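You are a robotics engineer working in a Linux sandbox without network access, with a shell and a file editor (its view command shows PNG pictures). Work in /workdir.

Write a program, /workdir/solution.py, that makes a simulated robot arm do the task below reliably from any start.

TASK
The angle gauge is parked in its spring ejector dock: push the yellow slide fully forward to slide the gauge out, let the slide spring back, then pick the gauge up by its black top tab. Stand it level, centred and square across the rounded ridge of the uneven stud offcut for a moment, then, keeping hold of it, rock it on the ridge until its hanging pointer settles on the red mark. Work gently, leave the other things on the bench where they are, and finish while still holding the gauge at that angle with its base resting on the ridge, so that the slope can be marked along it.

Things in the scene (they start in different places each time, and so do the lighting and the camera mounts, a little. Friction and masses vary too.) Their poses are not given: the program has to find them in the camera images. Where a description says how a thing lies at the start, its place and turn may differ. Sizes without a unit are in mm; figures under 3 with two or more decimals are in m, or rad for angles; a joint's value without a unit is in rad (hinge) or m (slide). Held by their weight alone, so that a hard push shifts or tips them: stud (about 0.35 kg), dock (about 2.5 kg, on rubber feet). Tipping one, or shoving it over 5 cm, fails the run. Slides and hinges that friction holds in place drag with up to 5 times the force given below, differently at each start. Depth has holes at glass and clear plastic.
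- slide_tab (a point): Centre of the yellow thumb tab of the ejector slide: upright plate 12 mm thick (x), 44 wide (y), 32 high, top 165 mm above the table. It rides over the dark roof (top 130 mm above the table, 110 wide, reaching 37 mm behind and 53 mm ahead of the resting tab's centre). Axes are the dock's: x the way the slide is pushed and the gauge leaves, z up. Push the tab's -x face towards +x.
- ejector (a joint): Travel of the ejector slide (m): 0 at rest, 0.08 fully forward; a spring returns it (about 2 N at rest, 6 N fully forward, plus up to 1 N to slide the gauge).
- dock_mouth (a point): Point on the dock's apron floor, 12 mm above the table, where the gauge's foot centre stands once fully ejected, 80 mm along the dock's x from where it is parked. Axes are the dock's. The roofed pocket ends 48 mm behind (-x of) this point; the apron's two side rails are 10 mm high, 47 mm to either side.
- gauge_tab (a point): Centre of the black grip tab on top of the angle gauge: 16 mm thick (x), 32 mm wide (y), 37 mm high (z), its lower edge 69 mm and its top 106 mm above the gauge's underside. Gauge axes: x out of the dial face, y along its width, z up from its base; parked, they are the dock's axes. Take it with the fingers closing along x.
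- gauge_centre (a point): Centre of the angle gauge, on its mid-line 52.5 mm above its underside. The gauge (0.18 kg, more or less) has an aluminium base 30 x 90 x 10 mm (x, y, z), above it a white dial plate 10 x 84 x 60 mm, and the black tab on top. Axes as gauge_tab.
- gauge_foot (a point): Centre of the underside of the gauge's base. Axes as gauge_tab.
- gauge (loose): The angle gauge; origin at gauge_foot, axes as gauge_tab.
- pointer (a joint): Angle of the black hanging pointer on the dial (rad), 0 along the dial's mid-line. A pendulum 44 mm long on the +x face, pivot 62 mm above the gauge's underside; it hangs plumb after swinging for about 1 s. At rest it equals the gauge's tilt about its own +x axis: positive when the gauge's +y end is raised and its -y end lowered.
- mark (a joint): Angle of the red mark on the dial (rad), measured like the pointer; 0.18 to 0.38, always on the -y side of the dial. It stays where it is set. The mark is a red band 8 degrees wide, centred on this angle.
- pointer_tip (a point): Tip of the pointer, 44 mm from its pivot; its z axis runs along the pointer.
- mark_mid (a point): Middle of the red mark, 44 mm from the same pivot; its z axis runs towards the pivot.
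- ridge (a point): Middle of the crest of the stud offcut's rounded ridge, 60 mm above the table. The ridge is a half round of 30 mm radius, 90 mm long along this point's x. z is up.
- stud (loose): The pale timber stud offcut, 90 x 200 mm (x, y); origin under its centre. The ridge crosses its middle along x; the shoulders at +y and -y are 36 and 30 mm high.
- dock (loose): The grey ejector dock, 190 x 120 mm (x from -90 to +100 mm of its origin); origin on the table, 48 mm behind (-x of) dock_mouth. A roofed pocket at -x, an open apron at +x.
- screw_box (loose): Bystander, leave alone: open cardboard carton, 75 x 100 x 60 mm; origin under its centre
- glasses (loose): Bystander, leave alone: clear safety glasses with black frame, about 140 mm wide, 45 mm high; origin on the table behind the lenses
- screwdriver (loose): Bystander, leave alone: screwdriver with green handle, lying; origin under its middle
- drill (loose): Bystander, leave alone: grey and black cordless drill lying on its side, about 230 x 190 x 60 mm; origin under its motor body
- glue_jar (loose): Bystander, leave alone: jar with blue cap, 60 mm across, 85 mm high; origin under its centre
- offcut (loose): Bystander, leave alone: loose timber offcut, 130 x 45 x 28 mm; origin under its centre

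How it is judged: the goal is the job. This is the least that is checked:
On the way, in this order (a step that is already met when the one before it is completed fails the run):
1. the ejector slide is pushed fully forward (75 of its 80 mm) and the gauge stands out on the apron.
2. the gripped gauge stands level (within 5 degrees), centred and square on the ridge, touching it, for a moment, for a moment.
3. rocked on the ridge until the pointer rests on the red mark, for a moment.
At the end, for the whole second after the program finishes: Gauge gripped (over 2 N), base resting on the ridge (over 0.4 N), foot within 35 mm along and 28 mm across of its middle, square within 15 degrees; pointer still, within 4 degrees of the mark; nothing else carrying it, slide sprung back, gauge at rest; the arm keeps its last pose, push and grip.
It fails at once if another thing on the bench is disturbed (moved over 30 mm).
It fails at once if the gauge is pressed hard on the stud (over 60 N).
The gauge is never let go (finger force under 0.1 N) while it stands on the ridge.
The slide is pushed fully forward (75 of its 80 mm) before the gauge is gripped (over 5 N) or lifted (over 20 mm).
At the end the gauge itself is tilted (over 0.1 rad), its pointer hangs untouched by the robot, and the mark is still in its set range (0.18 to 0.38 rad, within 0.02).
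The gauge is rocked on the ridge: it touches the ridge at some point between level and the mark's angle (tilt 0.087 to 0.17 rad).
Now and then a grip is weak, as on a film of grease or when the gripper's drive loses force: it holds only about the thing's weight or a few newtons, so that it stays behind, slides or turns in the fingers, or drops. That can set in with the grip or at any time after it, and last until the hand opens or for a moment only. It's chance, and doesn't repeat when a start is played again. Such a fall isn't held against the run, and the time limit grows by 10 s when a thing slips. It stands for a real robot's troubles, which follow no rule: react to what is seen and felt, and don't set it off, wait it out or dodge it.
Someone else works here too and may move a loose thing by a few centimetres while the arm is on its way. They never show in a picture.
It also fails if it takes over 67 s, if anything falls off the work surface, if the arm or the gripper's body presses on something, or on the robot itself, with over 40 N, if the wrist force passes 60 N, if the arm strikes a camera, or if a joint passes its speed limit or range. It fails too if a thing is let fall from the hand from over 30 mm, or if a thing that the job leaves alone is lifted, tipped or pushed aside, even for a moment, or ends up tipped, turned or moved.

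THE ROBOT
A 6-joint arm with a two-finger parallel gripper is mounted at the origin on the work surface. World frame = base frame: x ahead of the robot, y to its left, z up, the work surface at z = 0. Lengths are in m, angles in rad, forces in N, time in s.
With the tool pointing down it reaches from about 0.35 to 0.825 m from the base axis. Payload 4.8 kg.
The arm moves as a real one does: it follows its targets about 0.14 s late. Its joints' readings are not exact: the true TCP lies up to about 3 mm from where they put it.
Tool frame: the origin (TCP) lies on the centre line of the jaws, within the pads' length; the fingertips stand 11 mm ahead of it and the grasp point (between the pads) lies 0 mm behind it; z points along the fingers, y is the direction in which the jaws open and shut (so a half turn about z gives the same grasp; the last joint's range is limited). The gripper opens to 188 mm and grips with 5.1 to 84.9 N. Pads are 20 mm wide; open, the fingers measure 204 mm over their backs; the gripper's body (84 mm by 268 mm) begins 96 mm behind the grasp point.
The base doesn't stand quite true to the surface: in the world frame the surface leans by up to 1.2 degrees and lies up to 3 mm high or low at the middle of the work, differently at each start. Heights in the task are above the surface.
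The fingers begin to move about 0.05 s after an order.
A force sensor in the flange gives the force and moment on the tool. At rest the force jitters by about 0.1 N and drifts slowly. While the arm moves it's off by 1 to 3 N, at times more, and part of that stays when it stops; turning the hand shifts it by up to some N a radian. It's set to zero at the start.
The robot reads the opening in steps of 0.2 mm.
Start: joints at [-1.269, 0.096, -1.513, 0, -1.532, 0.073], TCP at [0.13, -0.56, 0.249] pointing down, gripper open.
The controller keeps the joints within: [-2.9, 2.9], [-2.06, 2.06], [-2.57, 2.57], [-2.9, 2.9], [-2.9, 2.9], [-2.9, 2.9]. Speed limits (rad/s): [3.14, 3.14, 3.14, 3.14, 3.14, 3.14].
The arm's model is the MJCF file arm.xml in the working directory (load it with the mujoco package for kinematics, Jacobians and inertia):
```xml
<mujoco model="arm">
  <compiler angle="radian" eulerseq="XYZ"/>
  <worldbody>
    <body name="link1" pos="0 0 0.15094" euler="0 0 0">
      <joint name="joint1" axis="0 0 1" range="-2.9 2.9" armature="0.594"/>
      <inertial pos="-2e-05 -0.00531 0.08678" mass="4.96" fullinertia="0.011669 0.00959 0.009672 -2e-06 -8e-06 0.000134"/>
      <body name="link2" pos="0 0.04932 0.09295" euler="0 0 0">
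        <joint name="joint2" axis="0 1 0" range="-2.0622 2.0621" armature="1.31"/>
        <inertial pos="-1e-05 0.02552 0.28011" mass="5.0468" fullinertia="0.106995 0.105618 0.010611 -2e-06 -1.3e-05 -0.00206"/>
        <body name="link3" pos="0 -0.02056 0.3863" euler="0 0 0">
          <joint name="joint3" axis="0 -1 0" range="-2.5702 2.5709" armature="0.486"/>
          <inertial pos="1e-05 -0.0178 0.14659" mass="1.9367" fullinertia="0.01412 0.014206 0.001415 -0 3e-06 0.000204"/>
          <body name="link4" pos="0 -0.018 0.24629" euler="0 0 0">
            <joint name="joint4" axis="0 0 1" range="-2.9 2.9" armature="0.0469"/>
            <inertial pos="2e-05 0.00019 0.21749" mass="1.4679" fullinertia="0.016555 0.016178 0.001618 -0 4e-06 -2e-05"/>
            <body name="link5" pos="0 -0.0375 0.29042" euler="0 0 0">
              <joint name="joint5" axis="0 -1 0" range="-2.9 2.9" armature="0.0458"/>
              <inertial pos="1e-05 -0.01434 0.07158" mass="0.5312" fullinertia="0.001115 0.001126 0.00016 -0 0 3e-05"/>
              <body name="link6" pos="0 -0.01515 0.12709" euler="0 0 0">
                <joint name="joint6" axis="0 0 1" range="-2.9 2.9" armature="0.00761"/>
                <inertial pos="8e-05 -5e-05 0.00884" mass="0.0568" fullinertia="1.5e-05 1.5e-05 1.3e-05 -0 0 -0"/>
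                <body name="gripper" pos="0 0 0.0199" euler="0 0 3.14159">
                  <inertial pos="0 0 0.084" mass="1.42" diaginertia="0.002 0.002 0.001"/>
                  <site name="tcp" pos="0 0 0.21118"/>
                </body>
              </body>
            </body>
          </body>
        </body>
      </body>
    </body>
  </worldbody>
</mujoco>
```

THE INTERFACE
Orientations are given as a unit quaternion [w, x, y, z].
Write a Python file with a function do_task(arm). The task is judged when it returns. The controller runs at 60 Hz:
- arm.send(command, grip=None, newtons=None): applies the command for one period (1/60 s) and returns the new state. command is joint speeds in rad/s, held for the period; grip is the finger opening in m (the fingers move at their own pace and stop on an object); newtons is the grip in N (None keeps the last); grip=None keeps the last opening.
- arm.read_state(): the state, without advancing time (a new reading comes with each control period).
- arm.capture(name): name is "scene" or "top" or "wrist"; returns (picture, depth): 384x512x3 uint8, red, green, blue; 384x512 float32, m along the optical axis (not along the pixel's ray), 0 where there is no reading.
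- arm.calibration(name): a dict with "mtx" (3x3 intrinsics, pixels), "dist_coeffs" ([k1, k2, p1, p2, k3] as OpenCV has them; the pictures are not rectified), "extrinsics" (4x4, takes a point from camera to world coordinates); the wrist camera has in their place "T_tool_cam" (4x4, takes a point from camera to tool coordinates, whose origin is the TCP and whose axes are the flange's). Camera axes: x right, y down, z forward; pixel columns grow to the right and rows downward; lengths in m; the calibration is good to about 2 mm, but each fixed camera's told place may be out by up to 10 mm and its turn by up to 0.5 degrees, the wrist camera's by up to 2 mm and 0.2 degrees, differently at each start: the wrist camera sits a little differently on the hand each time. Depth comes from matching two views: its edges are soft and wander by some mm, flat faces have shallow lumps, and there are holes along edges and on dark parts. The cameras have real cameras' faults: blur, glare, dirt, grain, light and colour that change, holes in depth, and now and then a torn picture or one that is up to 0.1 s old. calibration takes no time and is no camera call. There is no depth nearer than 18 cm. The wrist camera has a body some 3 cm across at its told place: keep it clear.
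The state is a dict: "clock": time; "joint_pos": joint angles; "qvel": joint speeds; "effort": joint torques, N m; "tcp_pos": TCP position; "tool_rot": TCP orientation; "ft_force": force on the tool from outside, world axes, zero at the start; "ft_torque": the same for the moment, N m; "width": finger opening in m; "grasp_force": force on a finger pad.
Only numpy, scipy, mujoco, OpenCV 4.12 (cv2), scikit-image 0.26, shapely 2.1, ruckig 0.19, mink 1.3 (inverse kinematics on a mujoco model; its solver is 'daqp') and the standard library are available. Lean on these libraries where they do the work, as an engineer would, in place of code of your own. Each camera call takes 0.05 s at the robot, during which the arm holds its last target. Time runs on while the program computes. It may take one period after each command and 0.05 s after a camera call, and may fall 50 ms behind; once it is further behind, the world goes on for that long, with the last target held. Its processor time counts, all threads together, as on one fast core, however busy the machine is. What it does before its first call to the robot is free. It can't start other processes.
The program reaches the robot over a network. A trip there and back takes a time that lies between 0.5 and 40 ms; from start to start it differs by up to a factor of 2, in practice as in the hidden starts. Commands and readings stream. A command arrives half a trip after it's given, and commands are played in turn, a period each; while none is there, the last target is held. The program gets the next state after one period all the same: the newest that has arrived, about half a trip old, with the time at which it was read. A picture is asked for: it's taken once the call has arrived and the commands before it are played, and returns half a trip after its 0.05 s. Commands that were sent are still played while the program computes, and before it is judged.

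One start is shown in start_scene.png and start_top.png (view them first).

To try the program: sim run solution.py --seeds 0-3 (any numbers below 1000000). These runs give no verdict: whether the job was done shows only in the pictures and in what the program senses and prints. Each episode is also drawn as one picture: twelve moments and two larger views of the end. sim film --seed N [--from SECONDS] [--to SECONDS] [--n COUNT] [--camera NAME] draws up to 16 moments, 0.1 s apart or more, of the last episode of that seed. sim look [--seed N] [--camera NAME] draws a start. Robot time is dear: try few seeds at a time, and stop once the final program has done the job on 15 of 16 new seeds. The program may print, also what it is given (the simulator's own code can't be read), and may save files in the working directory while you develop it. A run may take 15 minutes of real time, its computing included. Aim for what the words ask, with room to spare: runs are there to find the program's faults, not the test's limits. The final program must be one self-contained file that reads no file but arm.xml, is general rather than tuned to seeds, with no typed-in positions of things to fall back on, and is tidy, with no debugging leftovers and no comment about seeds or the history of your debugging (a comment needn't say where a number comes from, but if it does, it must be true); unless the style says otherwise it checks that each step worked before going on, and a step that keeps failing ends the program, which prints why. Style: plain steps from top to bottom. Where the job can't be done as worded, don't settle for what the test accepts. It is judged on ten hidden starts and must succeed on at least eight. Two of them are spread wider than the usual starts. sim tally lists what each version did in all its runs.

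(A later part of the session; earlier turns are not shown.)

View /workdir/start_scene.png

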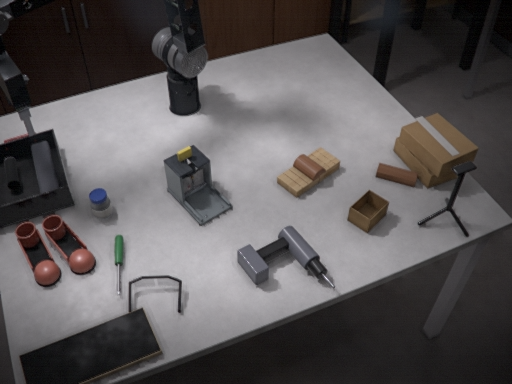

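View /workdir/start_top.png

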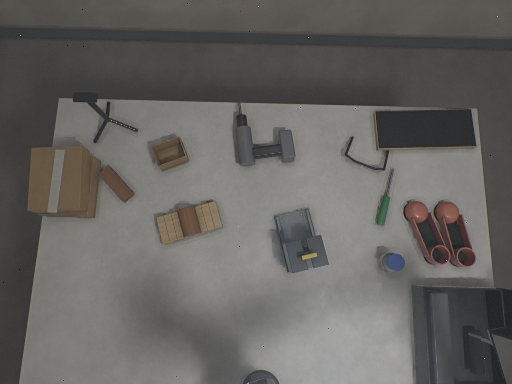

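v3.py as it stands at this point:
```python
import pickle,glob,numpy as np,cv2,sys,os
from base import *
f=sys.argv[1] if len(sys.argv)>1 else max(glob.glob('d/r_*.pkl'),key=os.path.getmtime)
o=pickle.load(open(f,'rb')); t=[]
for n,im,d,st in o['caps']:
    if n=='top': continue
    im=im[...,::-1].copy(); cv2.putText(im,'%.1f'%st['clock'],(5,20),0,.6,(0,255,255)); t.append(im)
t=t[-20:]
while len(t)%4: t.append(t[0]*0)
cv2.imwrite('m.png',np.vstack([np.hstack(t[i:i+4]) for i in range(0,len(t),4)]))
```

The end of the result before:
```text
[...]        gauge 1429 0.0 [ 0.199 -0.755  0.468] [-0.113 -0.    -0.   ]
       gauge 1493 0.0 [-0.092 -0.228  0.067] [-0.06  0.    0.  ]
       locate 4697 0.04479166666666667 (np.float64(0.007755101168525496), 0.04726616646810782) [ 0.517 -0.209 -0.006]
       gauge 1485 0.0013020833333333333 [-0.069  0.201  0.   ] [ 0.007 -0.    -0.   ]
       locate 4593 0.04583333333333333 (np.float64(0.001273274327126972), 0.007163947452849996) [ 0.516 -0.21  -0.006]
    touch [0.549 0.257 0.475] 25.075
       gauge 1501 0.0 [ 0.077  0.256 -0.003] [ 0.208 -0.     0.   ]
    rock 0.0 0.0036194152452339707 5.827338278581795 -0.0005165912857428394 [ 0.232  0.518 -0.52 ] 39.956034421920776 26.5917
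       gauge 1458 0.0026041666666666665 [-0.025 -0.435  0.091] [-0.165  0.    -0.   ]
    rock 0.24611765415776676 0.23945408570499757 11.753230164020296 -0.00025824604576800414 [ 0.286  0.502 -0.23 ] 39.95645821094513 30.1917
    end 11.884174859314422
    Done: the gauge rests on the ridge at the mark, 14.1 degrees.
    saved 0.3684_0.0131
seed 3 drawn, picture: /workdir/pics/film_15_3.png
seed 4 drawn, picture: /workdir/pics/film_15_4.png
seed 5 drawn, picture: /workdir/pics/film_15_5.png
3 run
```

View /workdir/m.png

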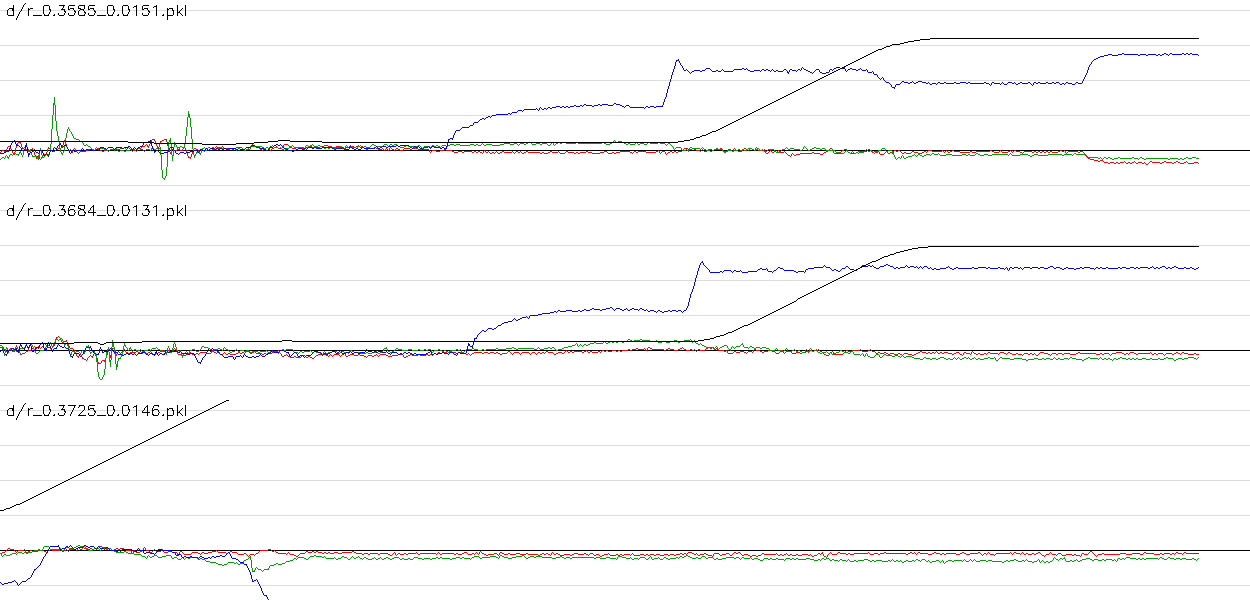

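```bash
cd /workdir; cp d/r_0.3725_0.0146.pkl d/slip4.pkl; python -c "
import pickle,numpy as np
from scipy.spatial.transform import Rotation as R
np.set_printoptions(suppress=True)
o=pickle.load(open('d/slip4.pkl','rb'))
for c,s in o['log'][::6]:
  if 18<s['clock']<32: print('%.2f'%s['clock'],(s['tcp_pos']*1000).round(1),'%.1f'%np.degrees(np.arccos(-R.from_quat(s['tool_rot'],scalar_first=True).as_matrix()[2,2])),s['ft_force'].round(1),s['ft_torque'].round(2),s['width'],round(s['grasp_force'],1))
"; python v3.py d/slip4.pkl
```

View /workdir/m.png

```text
18.03 [577.3  99.  113.3] 0.9 [ 7.5  2.8 -0.7] [ 0.13 -0.25  0.11] 0.050052 0.0
18.13 [577.1  98.9 105.5] 0.9 [ 7.8  3.1 -1.3] [ 0.13 -0.25  0.09] 0.050052 0.0
18.23 [576.8  98.9 101.1] 0.9 [ 7.7  3.  -1.9] [ 0.13 -0.25  0.09] 0.050052 0.0
18.33 [577.1  98.9 100.3] 0.9 [ 7.8  2.9 -1.6] [ 0.13 -0.26  0.1 ] 0.050052 0.0
18.43 [577.3  99.  100.3] 0.8 [ 7.7  2.8 -1.3] [ 0.11 -0.24  0.08] 0.04171 0.0
18.53 [577.3  99.  100.2] 0.8 [ 7.9  2.7 -1.2] [ 0.13 -0.24  0.1 ] 0.019788 0.0
18.63 [577.1  98.9 100.2] 0.9 [ 7.5  2.7 -1.7] [ 0.1  -0.29  0.09] 0.015714 39.9
18.73 [577.1  98.9 100.2] 0.9 [ 7.   2.9 -2.3] [ 0.1  -0.25  0.08] 0.015714 40.0
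18.83 [577.1  98.9 100.2] 0.9 [ 7.4  2.8 -1.4] [ 0.09 -0.24  0.08] 0.015908 35.5
18.93 [577.1  98.9 100.2] 0.9 [ 7.3  2.7 -1.5] [ 0.13 -0.25  0.08] 0.015908 35.4
19.03 [576.6  98.8 100.3] 1.0 [ 8.6  3.1 -2.9] [ 0.15 -0.41  0.1 ] 0.015908 35.4
19.13 [573.4  98.3 102.9] 1.5 [ 7.   3.5 -4.8] [ 0.21 -0.2   0.08] 0.015908 35.4
19.23 [574.2  98.4 107.4] 1.4 [ 7.3  3.3 -3.4] [ 0.12 -0.26  0.09] 0.015908 35.4
19.33 [576.2  98.9 109.4] 1.1 [ 7.5  2.5 -3.5] [ 0.1  -0.24  0.09] 0.015908 35.4
19.43 [577.4  99.2 110.5] 0.9 [ 7.5  3.  -3.7] [ 0.12 -0.26  0.09] 0.015908 35.4
19.58 [577.4  99.3 111.4] 0.8 [ 7.4  3.2 -3.8] [ 0.14 -0.24  0.1 ] 0.015908 35.4
19.68 [577.1  99.2 112.8] 0.9 [ 7.6  2.9 -4.4] [ 0.15 -0.25  0.09] 0.015908 35.4
19.78 [576.8  99.1 119.8] 1.0 [ 6.8  3.5 -5.4] [ 0.14 -0.21  0.08] 0.015908 35.4
19.88 [577.4  99.2 133.4] 0.9 [ 7.9  2.6 -3.5] [ 0.13 -0.23  0.09] 0.015908 35.4
19.98 [578.1  99.4 146.7] 0.7 [ 7.9  2.9 -2.7] [ 0.12 -0.25  0.1 ] 0.015908 35.4
20.08 [578.1  99.4 153.3] 0.7 [ 7.7  3.  -2.8] [ 0.12 -0.24  0.09] 0.015908 35.4
20.18 [577.4  99.3 154.2] 0.8 [ 7.5  3.2 -3.6] [ 0.14 -0.22  0.09] 0.015908 35.4
20.28 [578.   97.3 154.9] 0.8 [ 7.1  4.2 -3.6] [ 0.29 -0.2   0.09] 0.015908 35.4
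20.38 [581.6  87.9 157.4] 0.7 [ 7.2  5.3 -2.6] [ 0.33 -0.17  0.12] 0.015908 35.4
20.48 [587.7  69.3 157.4] 0.8 [ 6.5  4.1 -3. ] [ 0.31 -0.19  0.1 ] 0.015908 35.4
20.58 [596.2  42.2 157.3] 1.0 [ 6.9  3.  -3.7] [ 0.21 -0.21  0.08] 0.015908 35.4
20.68 [607.5  10.8 157.3] 1.0 [ 6.9  3.  -3. ] [ 0.17 -0.23  0.09] 0.015908 35.4
20.78 [619.2 -22.2 157.3] 1.0 [ 7.   3.1 -3.5] [ 0.13 -0.24  0.09] 0.015908 35.4
20.88 [630.7 -54.7 157.3] 0.9 [ 7.2  3.3 -3.4] [ 0.12 -0.25  0.1 ] 0.015908 35.4
20.98 [642.1 -86.3 157. ] 0.5 [ 8.4  2.  -4.1] [ 0.11 -0.32  0.08] 0.015908 35.4
21.08 [ 648.3 -105.8  157. ] 0.5 [ 7.4  1.8 -3.2] [-0.12 -0.23  0.08] 0.015908 35.4
21.18 [ 651.1 -114.   156. ] 0.7 [ 7.5  1.2 -3.3] [-0.14 -0.24  0.1 ] 0.015908 35.4
21.28 [ 652.1 -114.8  155.4] 0.8 [ 7.4  3.  -3.4] [ 0.1  -0.25  0.09] 0.015908 35.4
21.38 [ 652.4 -114.8  155.1] 0.8 [ 7.4  3.  -3.3] [ 0.13 -0.23  0.09] 0.015908 35.4
21.48 [ 652.4 -114.8  154.9] 0.8 [ 7.3  3.5 -3.3] [ 0.14 -0.25  0.11] 0.015908 35.4
21.58 [ 652.4 -114.8  154.7] 0.8 [ 7.   3.6 -3.3] [ 0.17 -0.25  0.09] 0.015908 35.4
21.84 [ 652.5 -114.   154.5] 0.9 [ 7.2  3.4 -3. ] [ 0.15 -0.23  0.08] 0.015908 35.4
21.94 [ 652.8 -112.1  154.8] 0.9 [ 6.9  2.5 -3.3] [ 0.06 -0.2   0.09] 0.015908 35.4
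22.04 [ 654.3 -107.   157. ] 1.6 [ 7.6  3.6 -3.8] [ 0.1  -0.22  0.09] 0.015908 35.4
22.14 [ 655.7 -105.2  160.2] 3.0 [ 7.5  3.2 -3.5] [ 0.13 -0.25  0.08] 0.015908 35.4
22.24 [ 655.3 -111.   162. ] 3.6 [ 8.   3.7 -3.7] [ 0.05 -0.25  0.08] 0.015908 35.4
22.34 [ 654.6 -114.2  162.3] 3.8 [ 7.9  3.1 -3.6] [-0.01 -0.22  0.1 ] 0.015908 35.4
22.44 [ 654.9 -112.1  162.2] 3.9 [ 7.4  3.4 -3.6] [ 0.04 -0.21  0.09] 0.015908 35.4
22.54 [ 654.9 -112.   162.2] 3.9 [ 7.4  3.  -3.6] [-0.   -0.21  0.07] 0.015908 35.4
22.77 [ 655.  -112.   162.3] 3.9 [ 7.4  3.2 -3.4] [ 0.02 -0.21  0.09] 0.015908 35.4
22.88 [ 655.  -111.9  162.3] 3.9 [ 7.6  2.3 -3.4] [-0.03 -0.22  0.08] 0.015908 35.4
22.98 [ 655.3 -110.5  162.1] 4.2 [ 7.5  2.9 -3.1] [ 0.03 -0.2   0.1 ] 0.015908 35.4
23.07 [ 656.2 -110.2  159.7] 4.5 [ 7.4  2.8 -3.4] [-0.01 -0.24  0.07] 0.015908 35.4
23.18 [ 655.7 -110.7  157.4] 4.7 [ 7.3  2.9 -3.2] [-0.02 -0.18  0.09] 0.015908 35.4
23.27 [ 655.4 -111.3  156.4] 4.8 [ 7.3  2.9 -2.9] [-0.03 -0.19  0.07] 0.015908 35.4
23.38 [ 655.3 -111.7  156. ] 4.8 [ 7.1  2.8 -2.9] [-0.04 -0.2   0.08] 0.015908 35.4
23.48 [ 655.2 -111.7  155.7] 4.8 [ 7.1  3.  -2.8] [-0.   -0.2   0.06] 0.015908 35.4
23.57 [ 655.2 -111.7  155.6] 4.8 [ 7.4  2.7 -3.1] [-0.01 -0.19  0.07] 0.015908 35.4
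23.68 [ 655.2 -111.8  155.2] 4.8 [ 7.1  2.6 -3.1] [-0.04 -0.2   0.08] 0.015908 35.4
23.77 [ 655.2 -111.8  154.8] 4.8 [ 7.2  2.7 -3.1] [-0.05 -0.19  0.08] 0.015908 35.4
23.88 [ 655.1 -111.7  153.7] 4.8 [ 7.3  3.  -2.8] [-0.02 -0.21  0.07] 0.015908 35.4
23.98 [ 655.  -111.7  152.6] 4.8 [ 7.2  3.  -3.2] [ 0.01 -0.21  0.07] 0.015908 35.4
24.07 [ 655.  -111.7  151.8] 4.8 [ 7.3  3.  -2.9] [-0.01 -0.21  0.06] 0.015908 35.4
24.18 [ 655.  -111.7  151. ] 4.8 [ 7.2  2.9 -2.8] [-0.05 -0.2   0.08] 0.015908 35.4
24.27 [ 655.  -111.6  150.3] 4.8 [ 7.3  2.9 -2.8] [-0.02 -0.21  0.06] 0.015908 35.4
24.38 [ 655.  -111.6  149.7] 4.8 [ 7.2  2.9 -3. ] [-0.03 -0.19  0.08] 0.015908 35.4
24.48 [ 655.  -111.6  149.5] 4.8 [ 7.5  3.1 -1.1] [ 0.02 -0.18  0.07] 0.015908 35.4
24.57 [ 655.  -111.6  149.5] 4.8 [ 7.   3.1 -0. ] [ 0.06 -0.2   0.06] 0.015908 35.4
24.68 [ 655.  -111.5  149.5] 4.8 [7.2 3.  0.2] [-0.01 -0.2   0.07] 0.015908 35.4
24.77 [ 655.1 -111.1  149.5] 4.8 [7.4 2.8 0.6] [-0.04 -0.2   0.07] 0.015908 35.4
24.88 [ 655.2 -110.8  149.4] 4.8 [7.1 2.6 0.6] [-0.01 -0.19  0.07] 0.015908 35.4
24.98 [ 655.2 -110.6  149.4] 4.8 [7.2 2.7 0.9] [-0.03 -0.18  0.06] 0.015908 35.4
25.07 [ 655.3 -110.4  149.3] 4.8 [7.6 2.6 2.1] [ 0.06 -0.21  0.07] 0.015908 35.4
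25.18 [ 655.3 -110.5  149.1] 4.8 [7.5 3.  1.7] [ 0.08 -0.24  0.07] 0.015908 35.4
25.27 [ 655.2 -110.6  149. ] 4.7 [7.1 3.  1.8] [ 0.11 -0.18  0.07] 0.015908 35.4
25.38 [ 655.2 -110.7  148.8] 4.7 [7.4 2.8 2. ] [ 0.07 -0.24  0.07] 0.015908 35.4
25.48 [ 655.2 -110.8  148.6] 4.7 [7.4 2.8 2.1] [ 0.07 -0.25  0.07] 0.015908 35.4
25.57 [ 655.1 -110.8  148.4] 4.7 [7.4 2.8 2. ] [ 0.05 -0.26  0.07] 0.015908 35.4
25.68 [ 655.1 -110.8  148.2] 4.7 [7.6 2.9 1.8] [ 0.04 -0.27  0.07] 0.015908 35.4
25.77 [ 655.1 -110.8  148.1] 4.7 [7.6 2.8 2.1] [ 0.04 -0.27  0.08] 0.015908 35.4
25.88 [ 655.1 -110.8  148. ] 4.7 [7.4 2.9 2.1] [ 0.03 -0.27  0.07] 0.015908 35.4
26.02 [ 655.1 -110.8  147.9] 4.7 [7.5 2.9 2.5] [ 0.06 -0.23  0.07] 0.015908 35.4
26.12 [ 655.2 -110.8  147.4] 4.7 [7.6 3.  2.1] [ 0.05 -0.25  0.07] 0.015908 35.4
26.23 [ 655.1 -110.8  147.1] 4.7 [7.7 2.9 2.1] [ 0.04 -0.27  0.04] 0.015908 35.4
26.32 [ 655.2 -110.5  146.8] 4.8 [7.3 3.  1.5] [ 0.04 -0.26  0.08] 0.015908 35.4
26.43 [ 655.2 -110.3  146.4] 5.2 [7.4 3.1 1.7] [ 0.07 -0.27  0.08] 0.015908 35.4
26.52 [ 655.  -111.3  146.1] 5.7 [7.3 2.7 1.7] [ 0.06 -0.26  0.07] 0.015908 35.4
26.62 [ 654.7 -112.6  145.8] 6.3 [7.6 3.1 2.3] [ 0.06 -0.26  0.06] 0.015908 35.4
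26.73 [ 654.3 -114.2  145.4] 7.1 [7.3 3.1 2.3] [ 0.05 -0.22  0.08] 0.015908 35.4
26.82 [ 654.  -115.5  145.3] 7.9 [7.5 3.7 4.2] [ 0.28 -0.23  0.06] 0.015714 40.0
26.93 [ 653.7 -116.8  145.2] 8.8 [7.7 3.7 7.1] [ 0.41 -0.35  0.07] 0.015714 40.0
27.02 [ 653.4 -118.   145.1] 9.7 [7.4 3.6 6.9] [ 0.44 -0.34  0.06] 0.015714 40.0
27.12 [ 653.1 -119.2  145. ] 10.5 [7.7 4.  6.7] [ 0.47 -0.35  0.05] 0.015714 40.0
27.23 [ 652.8 -120.4  144.8] 11.4 [7.8 3.7 7.1] [ 0.45 -0.36  0.05] 0.015714 40.0
27.32 [ 652.5 -121.6  144.7] 12.3 [8.1 3.8 7.1] [ 0.47 -0.37  0.06] 0.015714 40.0
27.43 [ 652.2 -122.8  144.6] 13.1 [7.8 3.8 6.6] [ 0.5  -0.37  0.05] 0.015714 40.0
27.52 [ 651.9 -124.1  144.4] 14.0 [7.9 3.2 6.7] [ 0.45 -0.36  0.03] 0.015714 40.0
27.62 [ 651.6 -125.5  144.2] 14.8 [7.6 2.9 6.5] [ 0.41 -0.36  0.02] 0.015714 40.0
27.73 [ 651.3 -126.8  144. ] 15.7 [7.6 2.4 6.4] [ 0.37 -0.34  0.02] 0.015714 40.0
27.82 [ 651.  -128.1  143.8] 16.5 [7.5 2.5 6.7] [ 0.35 -0.32  0.02] 0.015714 40.0
27.93 [ 650.7 -129.5  143.6] 17.4 [7.4 2.8 6.5] [ 0.31 -0.28  0.01] 0.015714 40.0
28.02 [ 650.3 -130.9  143.3] 18.2 [7.3 2.5 5.6] [ 0.26 -0.28  0.01] 0.015714 40.0
28.12 [ 650.  -132.2  143. ] 19.1 [7.2 2.5 5.6] [ 0.22 -0.25  0.01] 0.015714 40.0
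28.23 [ 649.7 -133.6  142.7] 19.9 [7.1 2.  5.5] [ 0.19 -0.25  0.01] 0.015714 40.0
28.32 [ 649.4 -134.9  142.4] 20.8 [7.3 1.5 5.8] [ 0.13 -0.24  0.02] 0.015714 40.0
28.43 [ 649.1 -136.2  142.1] 21.6 [7.4 1.8 6. ] [ 0.09 -0.21  0.03] 0.015714 40.0
28.52 [ 648.9 -137.7  141.7] 22.4 [7.  1.7 4.9] [ 0.08 -0.19  0.01] 0.015714 40.0
28.62 [ 648.3 -141.   140.7] 22.8 [6.9 0.6 2.3] [-0.36 -0.21 -0.02] 0.015714 40.0
28.73 [ 648.1 -141.3  140.5] 23.4 [7.5 0.9 0.1] [-0.65 -0.24 -0.06] 0.015714 40.0
28.82 [ 647.6 -140.8  140.5] 24.0 [ 7.1  1.5 -1.9] [-0.68 -0.11 -0.01] 0.015714 40.0
28.93 [ 647.5 -140.3  140.7] 24.4 [ 7.   2.1 -3. ] [-0.67 -0.09 -0.  ] 0.015714 40.0
29.02 [ 647.7 -140.1  141.2] 24.6 [ 7.1  2.5 -3.2] [-0.64 -0.06  0.01] 0.015714 40.0
29.12 [ 648.1 -140.1  141.8] 24.7 [ 7.3  2.9 -3.3] [-0.63 -0.07  0.01] 0.015714 40.0
29.23 [ 648.2 -140.1  142.1] 24.7 [ 7.2  2.4 -3.4] [-0.64 -0.05  0.01] 0.015714 40.0
29.32 [ 648.3 -140.1  142.2] 24.7 [ 7.1  2.4 -3.5] [-0.63 -0.06  0.01] 0.015714 40.0
29.43 [ 648.3 -140.1  142.3] 24.7 [ 7.2  2.4 -3.6] [-0.65 -0.06  0.01] 0.015714 40.0
29.52 [ 648.3 -140.2  142.3] 24.7 [ 7.1  2.3 -3.6] [-0.65 -0.05  0.  ] 0.015714 40.0
29.62 [ 648.3 -140.2  142.3] 24.7 [ 7.1  2.5 -3.3] [-0.65 -0.06 -0.01] 0.015714 40.0
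29.73 [ 648.4 -140.2  142.4] 24.8 [ 7.2  2.5 -3.6] [-0.66 -0.06  0.  ] 0.015714 40.0
29.82 [ 648.4 -140.2  142.4] 24.8 [ 7.1  2.6 -3.6] [-0.64 -0.05  0.01] 0.015714 40.0
29.93 [ 648.4 -140.2  142.4] 24.8 [ 7.1  2.3 -3.6] [-0.66 -0.05  0.  ] 0.015714 40.0
30.02 [ 648.4 -140.2  142.4] 24.8 [ 7.2  2.3 -3.4] [-0.65 -0.05  0.02] 0.015714 40.0
30.12 [ 648.4 -140.2  142.4] 24.8 [ 7.1  2.4 -3.8] [-0.65 -0.06  0.01] 0.015714 40.0
30.23 [ 648.4 -140.2  142.4] 24.8 [ 7.1  2.4 -3.6] [-0.64 -0.06  0.01] 0.015714 40.0
30.38 [ 648.4 -140.2  142.4] 24.8 [ 7.   2.5 -3.4] [-0.66 -0.07  0.01] 0.015714 40.0
30.48 [ 648.4 -140.2  142.4] 24.8 [ 7.   2.3 -3.8] [-0.66 -0.05  0.  ] 0.015714 40.0
30.57 [ 648.4 -140.2  142.5] 24.8 [ 7.2  2.5 -3.2] [-0.65 -0.07 -0.01] 0.015714 40.0
30.68 [ 648.2 -140.4  142.6] 24.9 [ 7.2  2.7 -3.4] [-0.65 -0.07  0.02] 0.015714 40.0
30.77 [ 648.4 -140.5  142.9] 24.9 [ 7.   2.5 -3.3] [-0.63 -0.07  0.03] 0.015714 40.0
30.88 [ 648.4 -140.5  142.9] 24.9 [ 7.2  2.7 -3.5] [-0.63 -0.06  0.02] 0.015714 40.0
30.98 [ 648.4 -140.5  142.9] 24.9 [ 7.   2.6 -3.6] [-0.64 -0.07  0.  ] 0.015714 40.0
31.07 [ 648.5 -140.5  142.9] 24.9 [ 7.1  2.5 -3.6] [-0.65 -0.05  0.01] 0.015714 40.0
31.18 [ 648.5 -140.5  142.9] 24.9 [ 7.   2.5 -3.6] [-0.65 -0.05  0.  ] 0.015714 40.0
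31.27 [ 648.4 -140.5  142.9] 24.9 [ 7.   2.5 -3.7] [-0.64 -0.05 -0.  ] 0.015714 40.0
31.38 [ 648.4 -140.5  142.9] 24.9 [ 6.9  2.6 -3.7] [-0.66 -0.05  0.01] 0.015714 40.0
31.48 [ 648.5 -140.5  142.9] 24.9 [ 7.1  2.5 -3.4] [-0.66 -0.05 -0.  ] 0.015714 40.0
31.57 [ 648.5 -140.5  142.9] 24.9 [ 6.9  2.4 -3.5] [-0.64 -0.06  0.  ] 0.015714 40.0
31.68 [ 648.4 -140.5  142.9] 24.9 [ 6.8  2.3 -3.5] [-0.65 -0.04 -0.  ] 0.015714 40.0
31.77 [ 648.5 -140.5  142.9] 24.9 [ 6.9  2.4 -3.4] [-0.65 -0.06  0.01] 0.015714 40.0
31.93 [ 648.5 -140.5  142.9] 24.9 [ 6.8  2.3 -3.5] [-0.65 -0.06 -0.01] 0.015714 40.0
```

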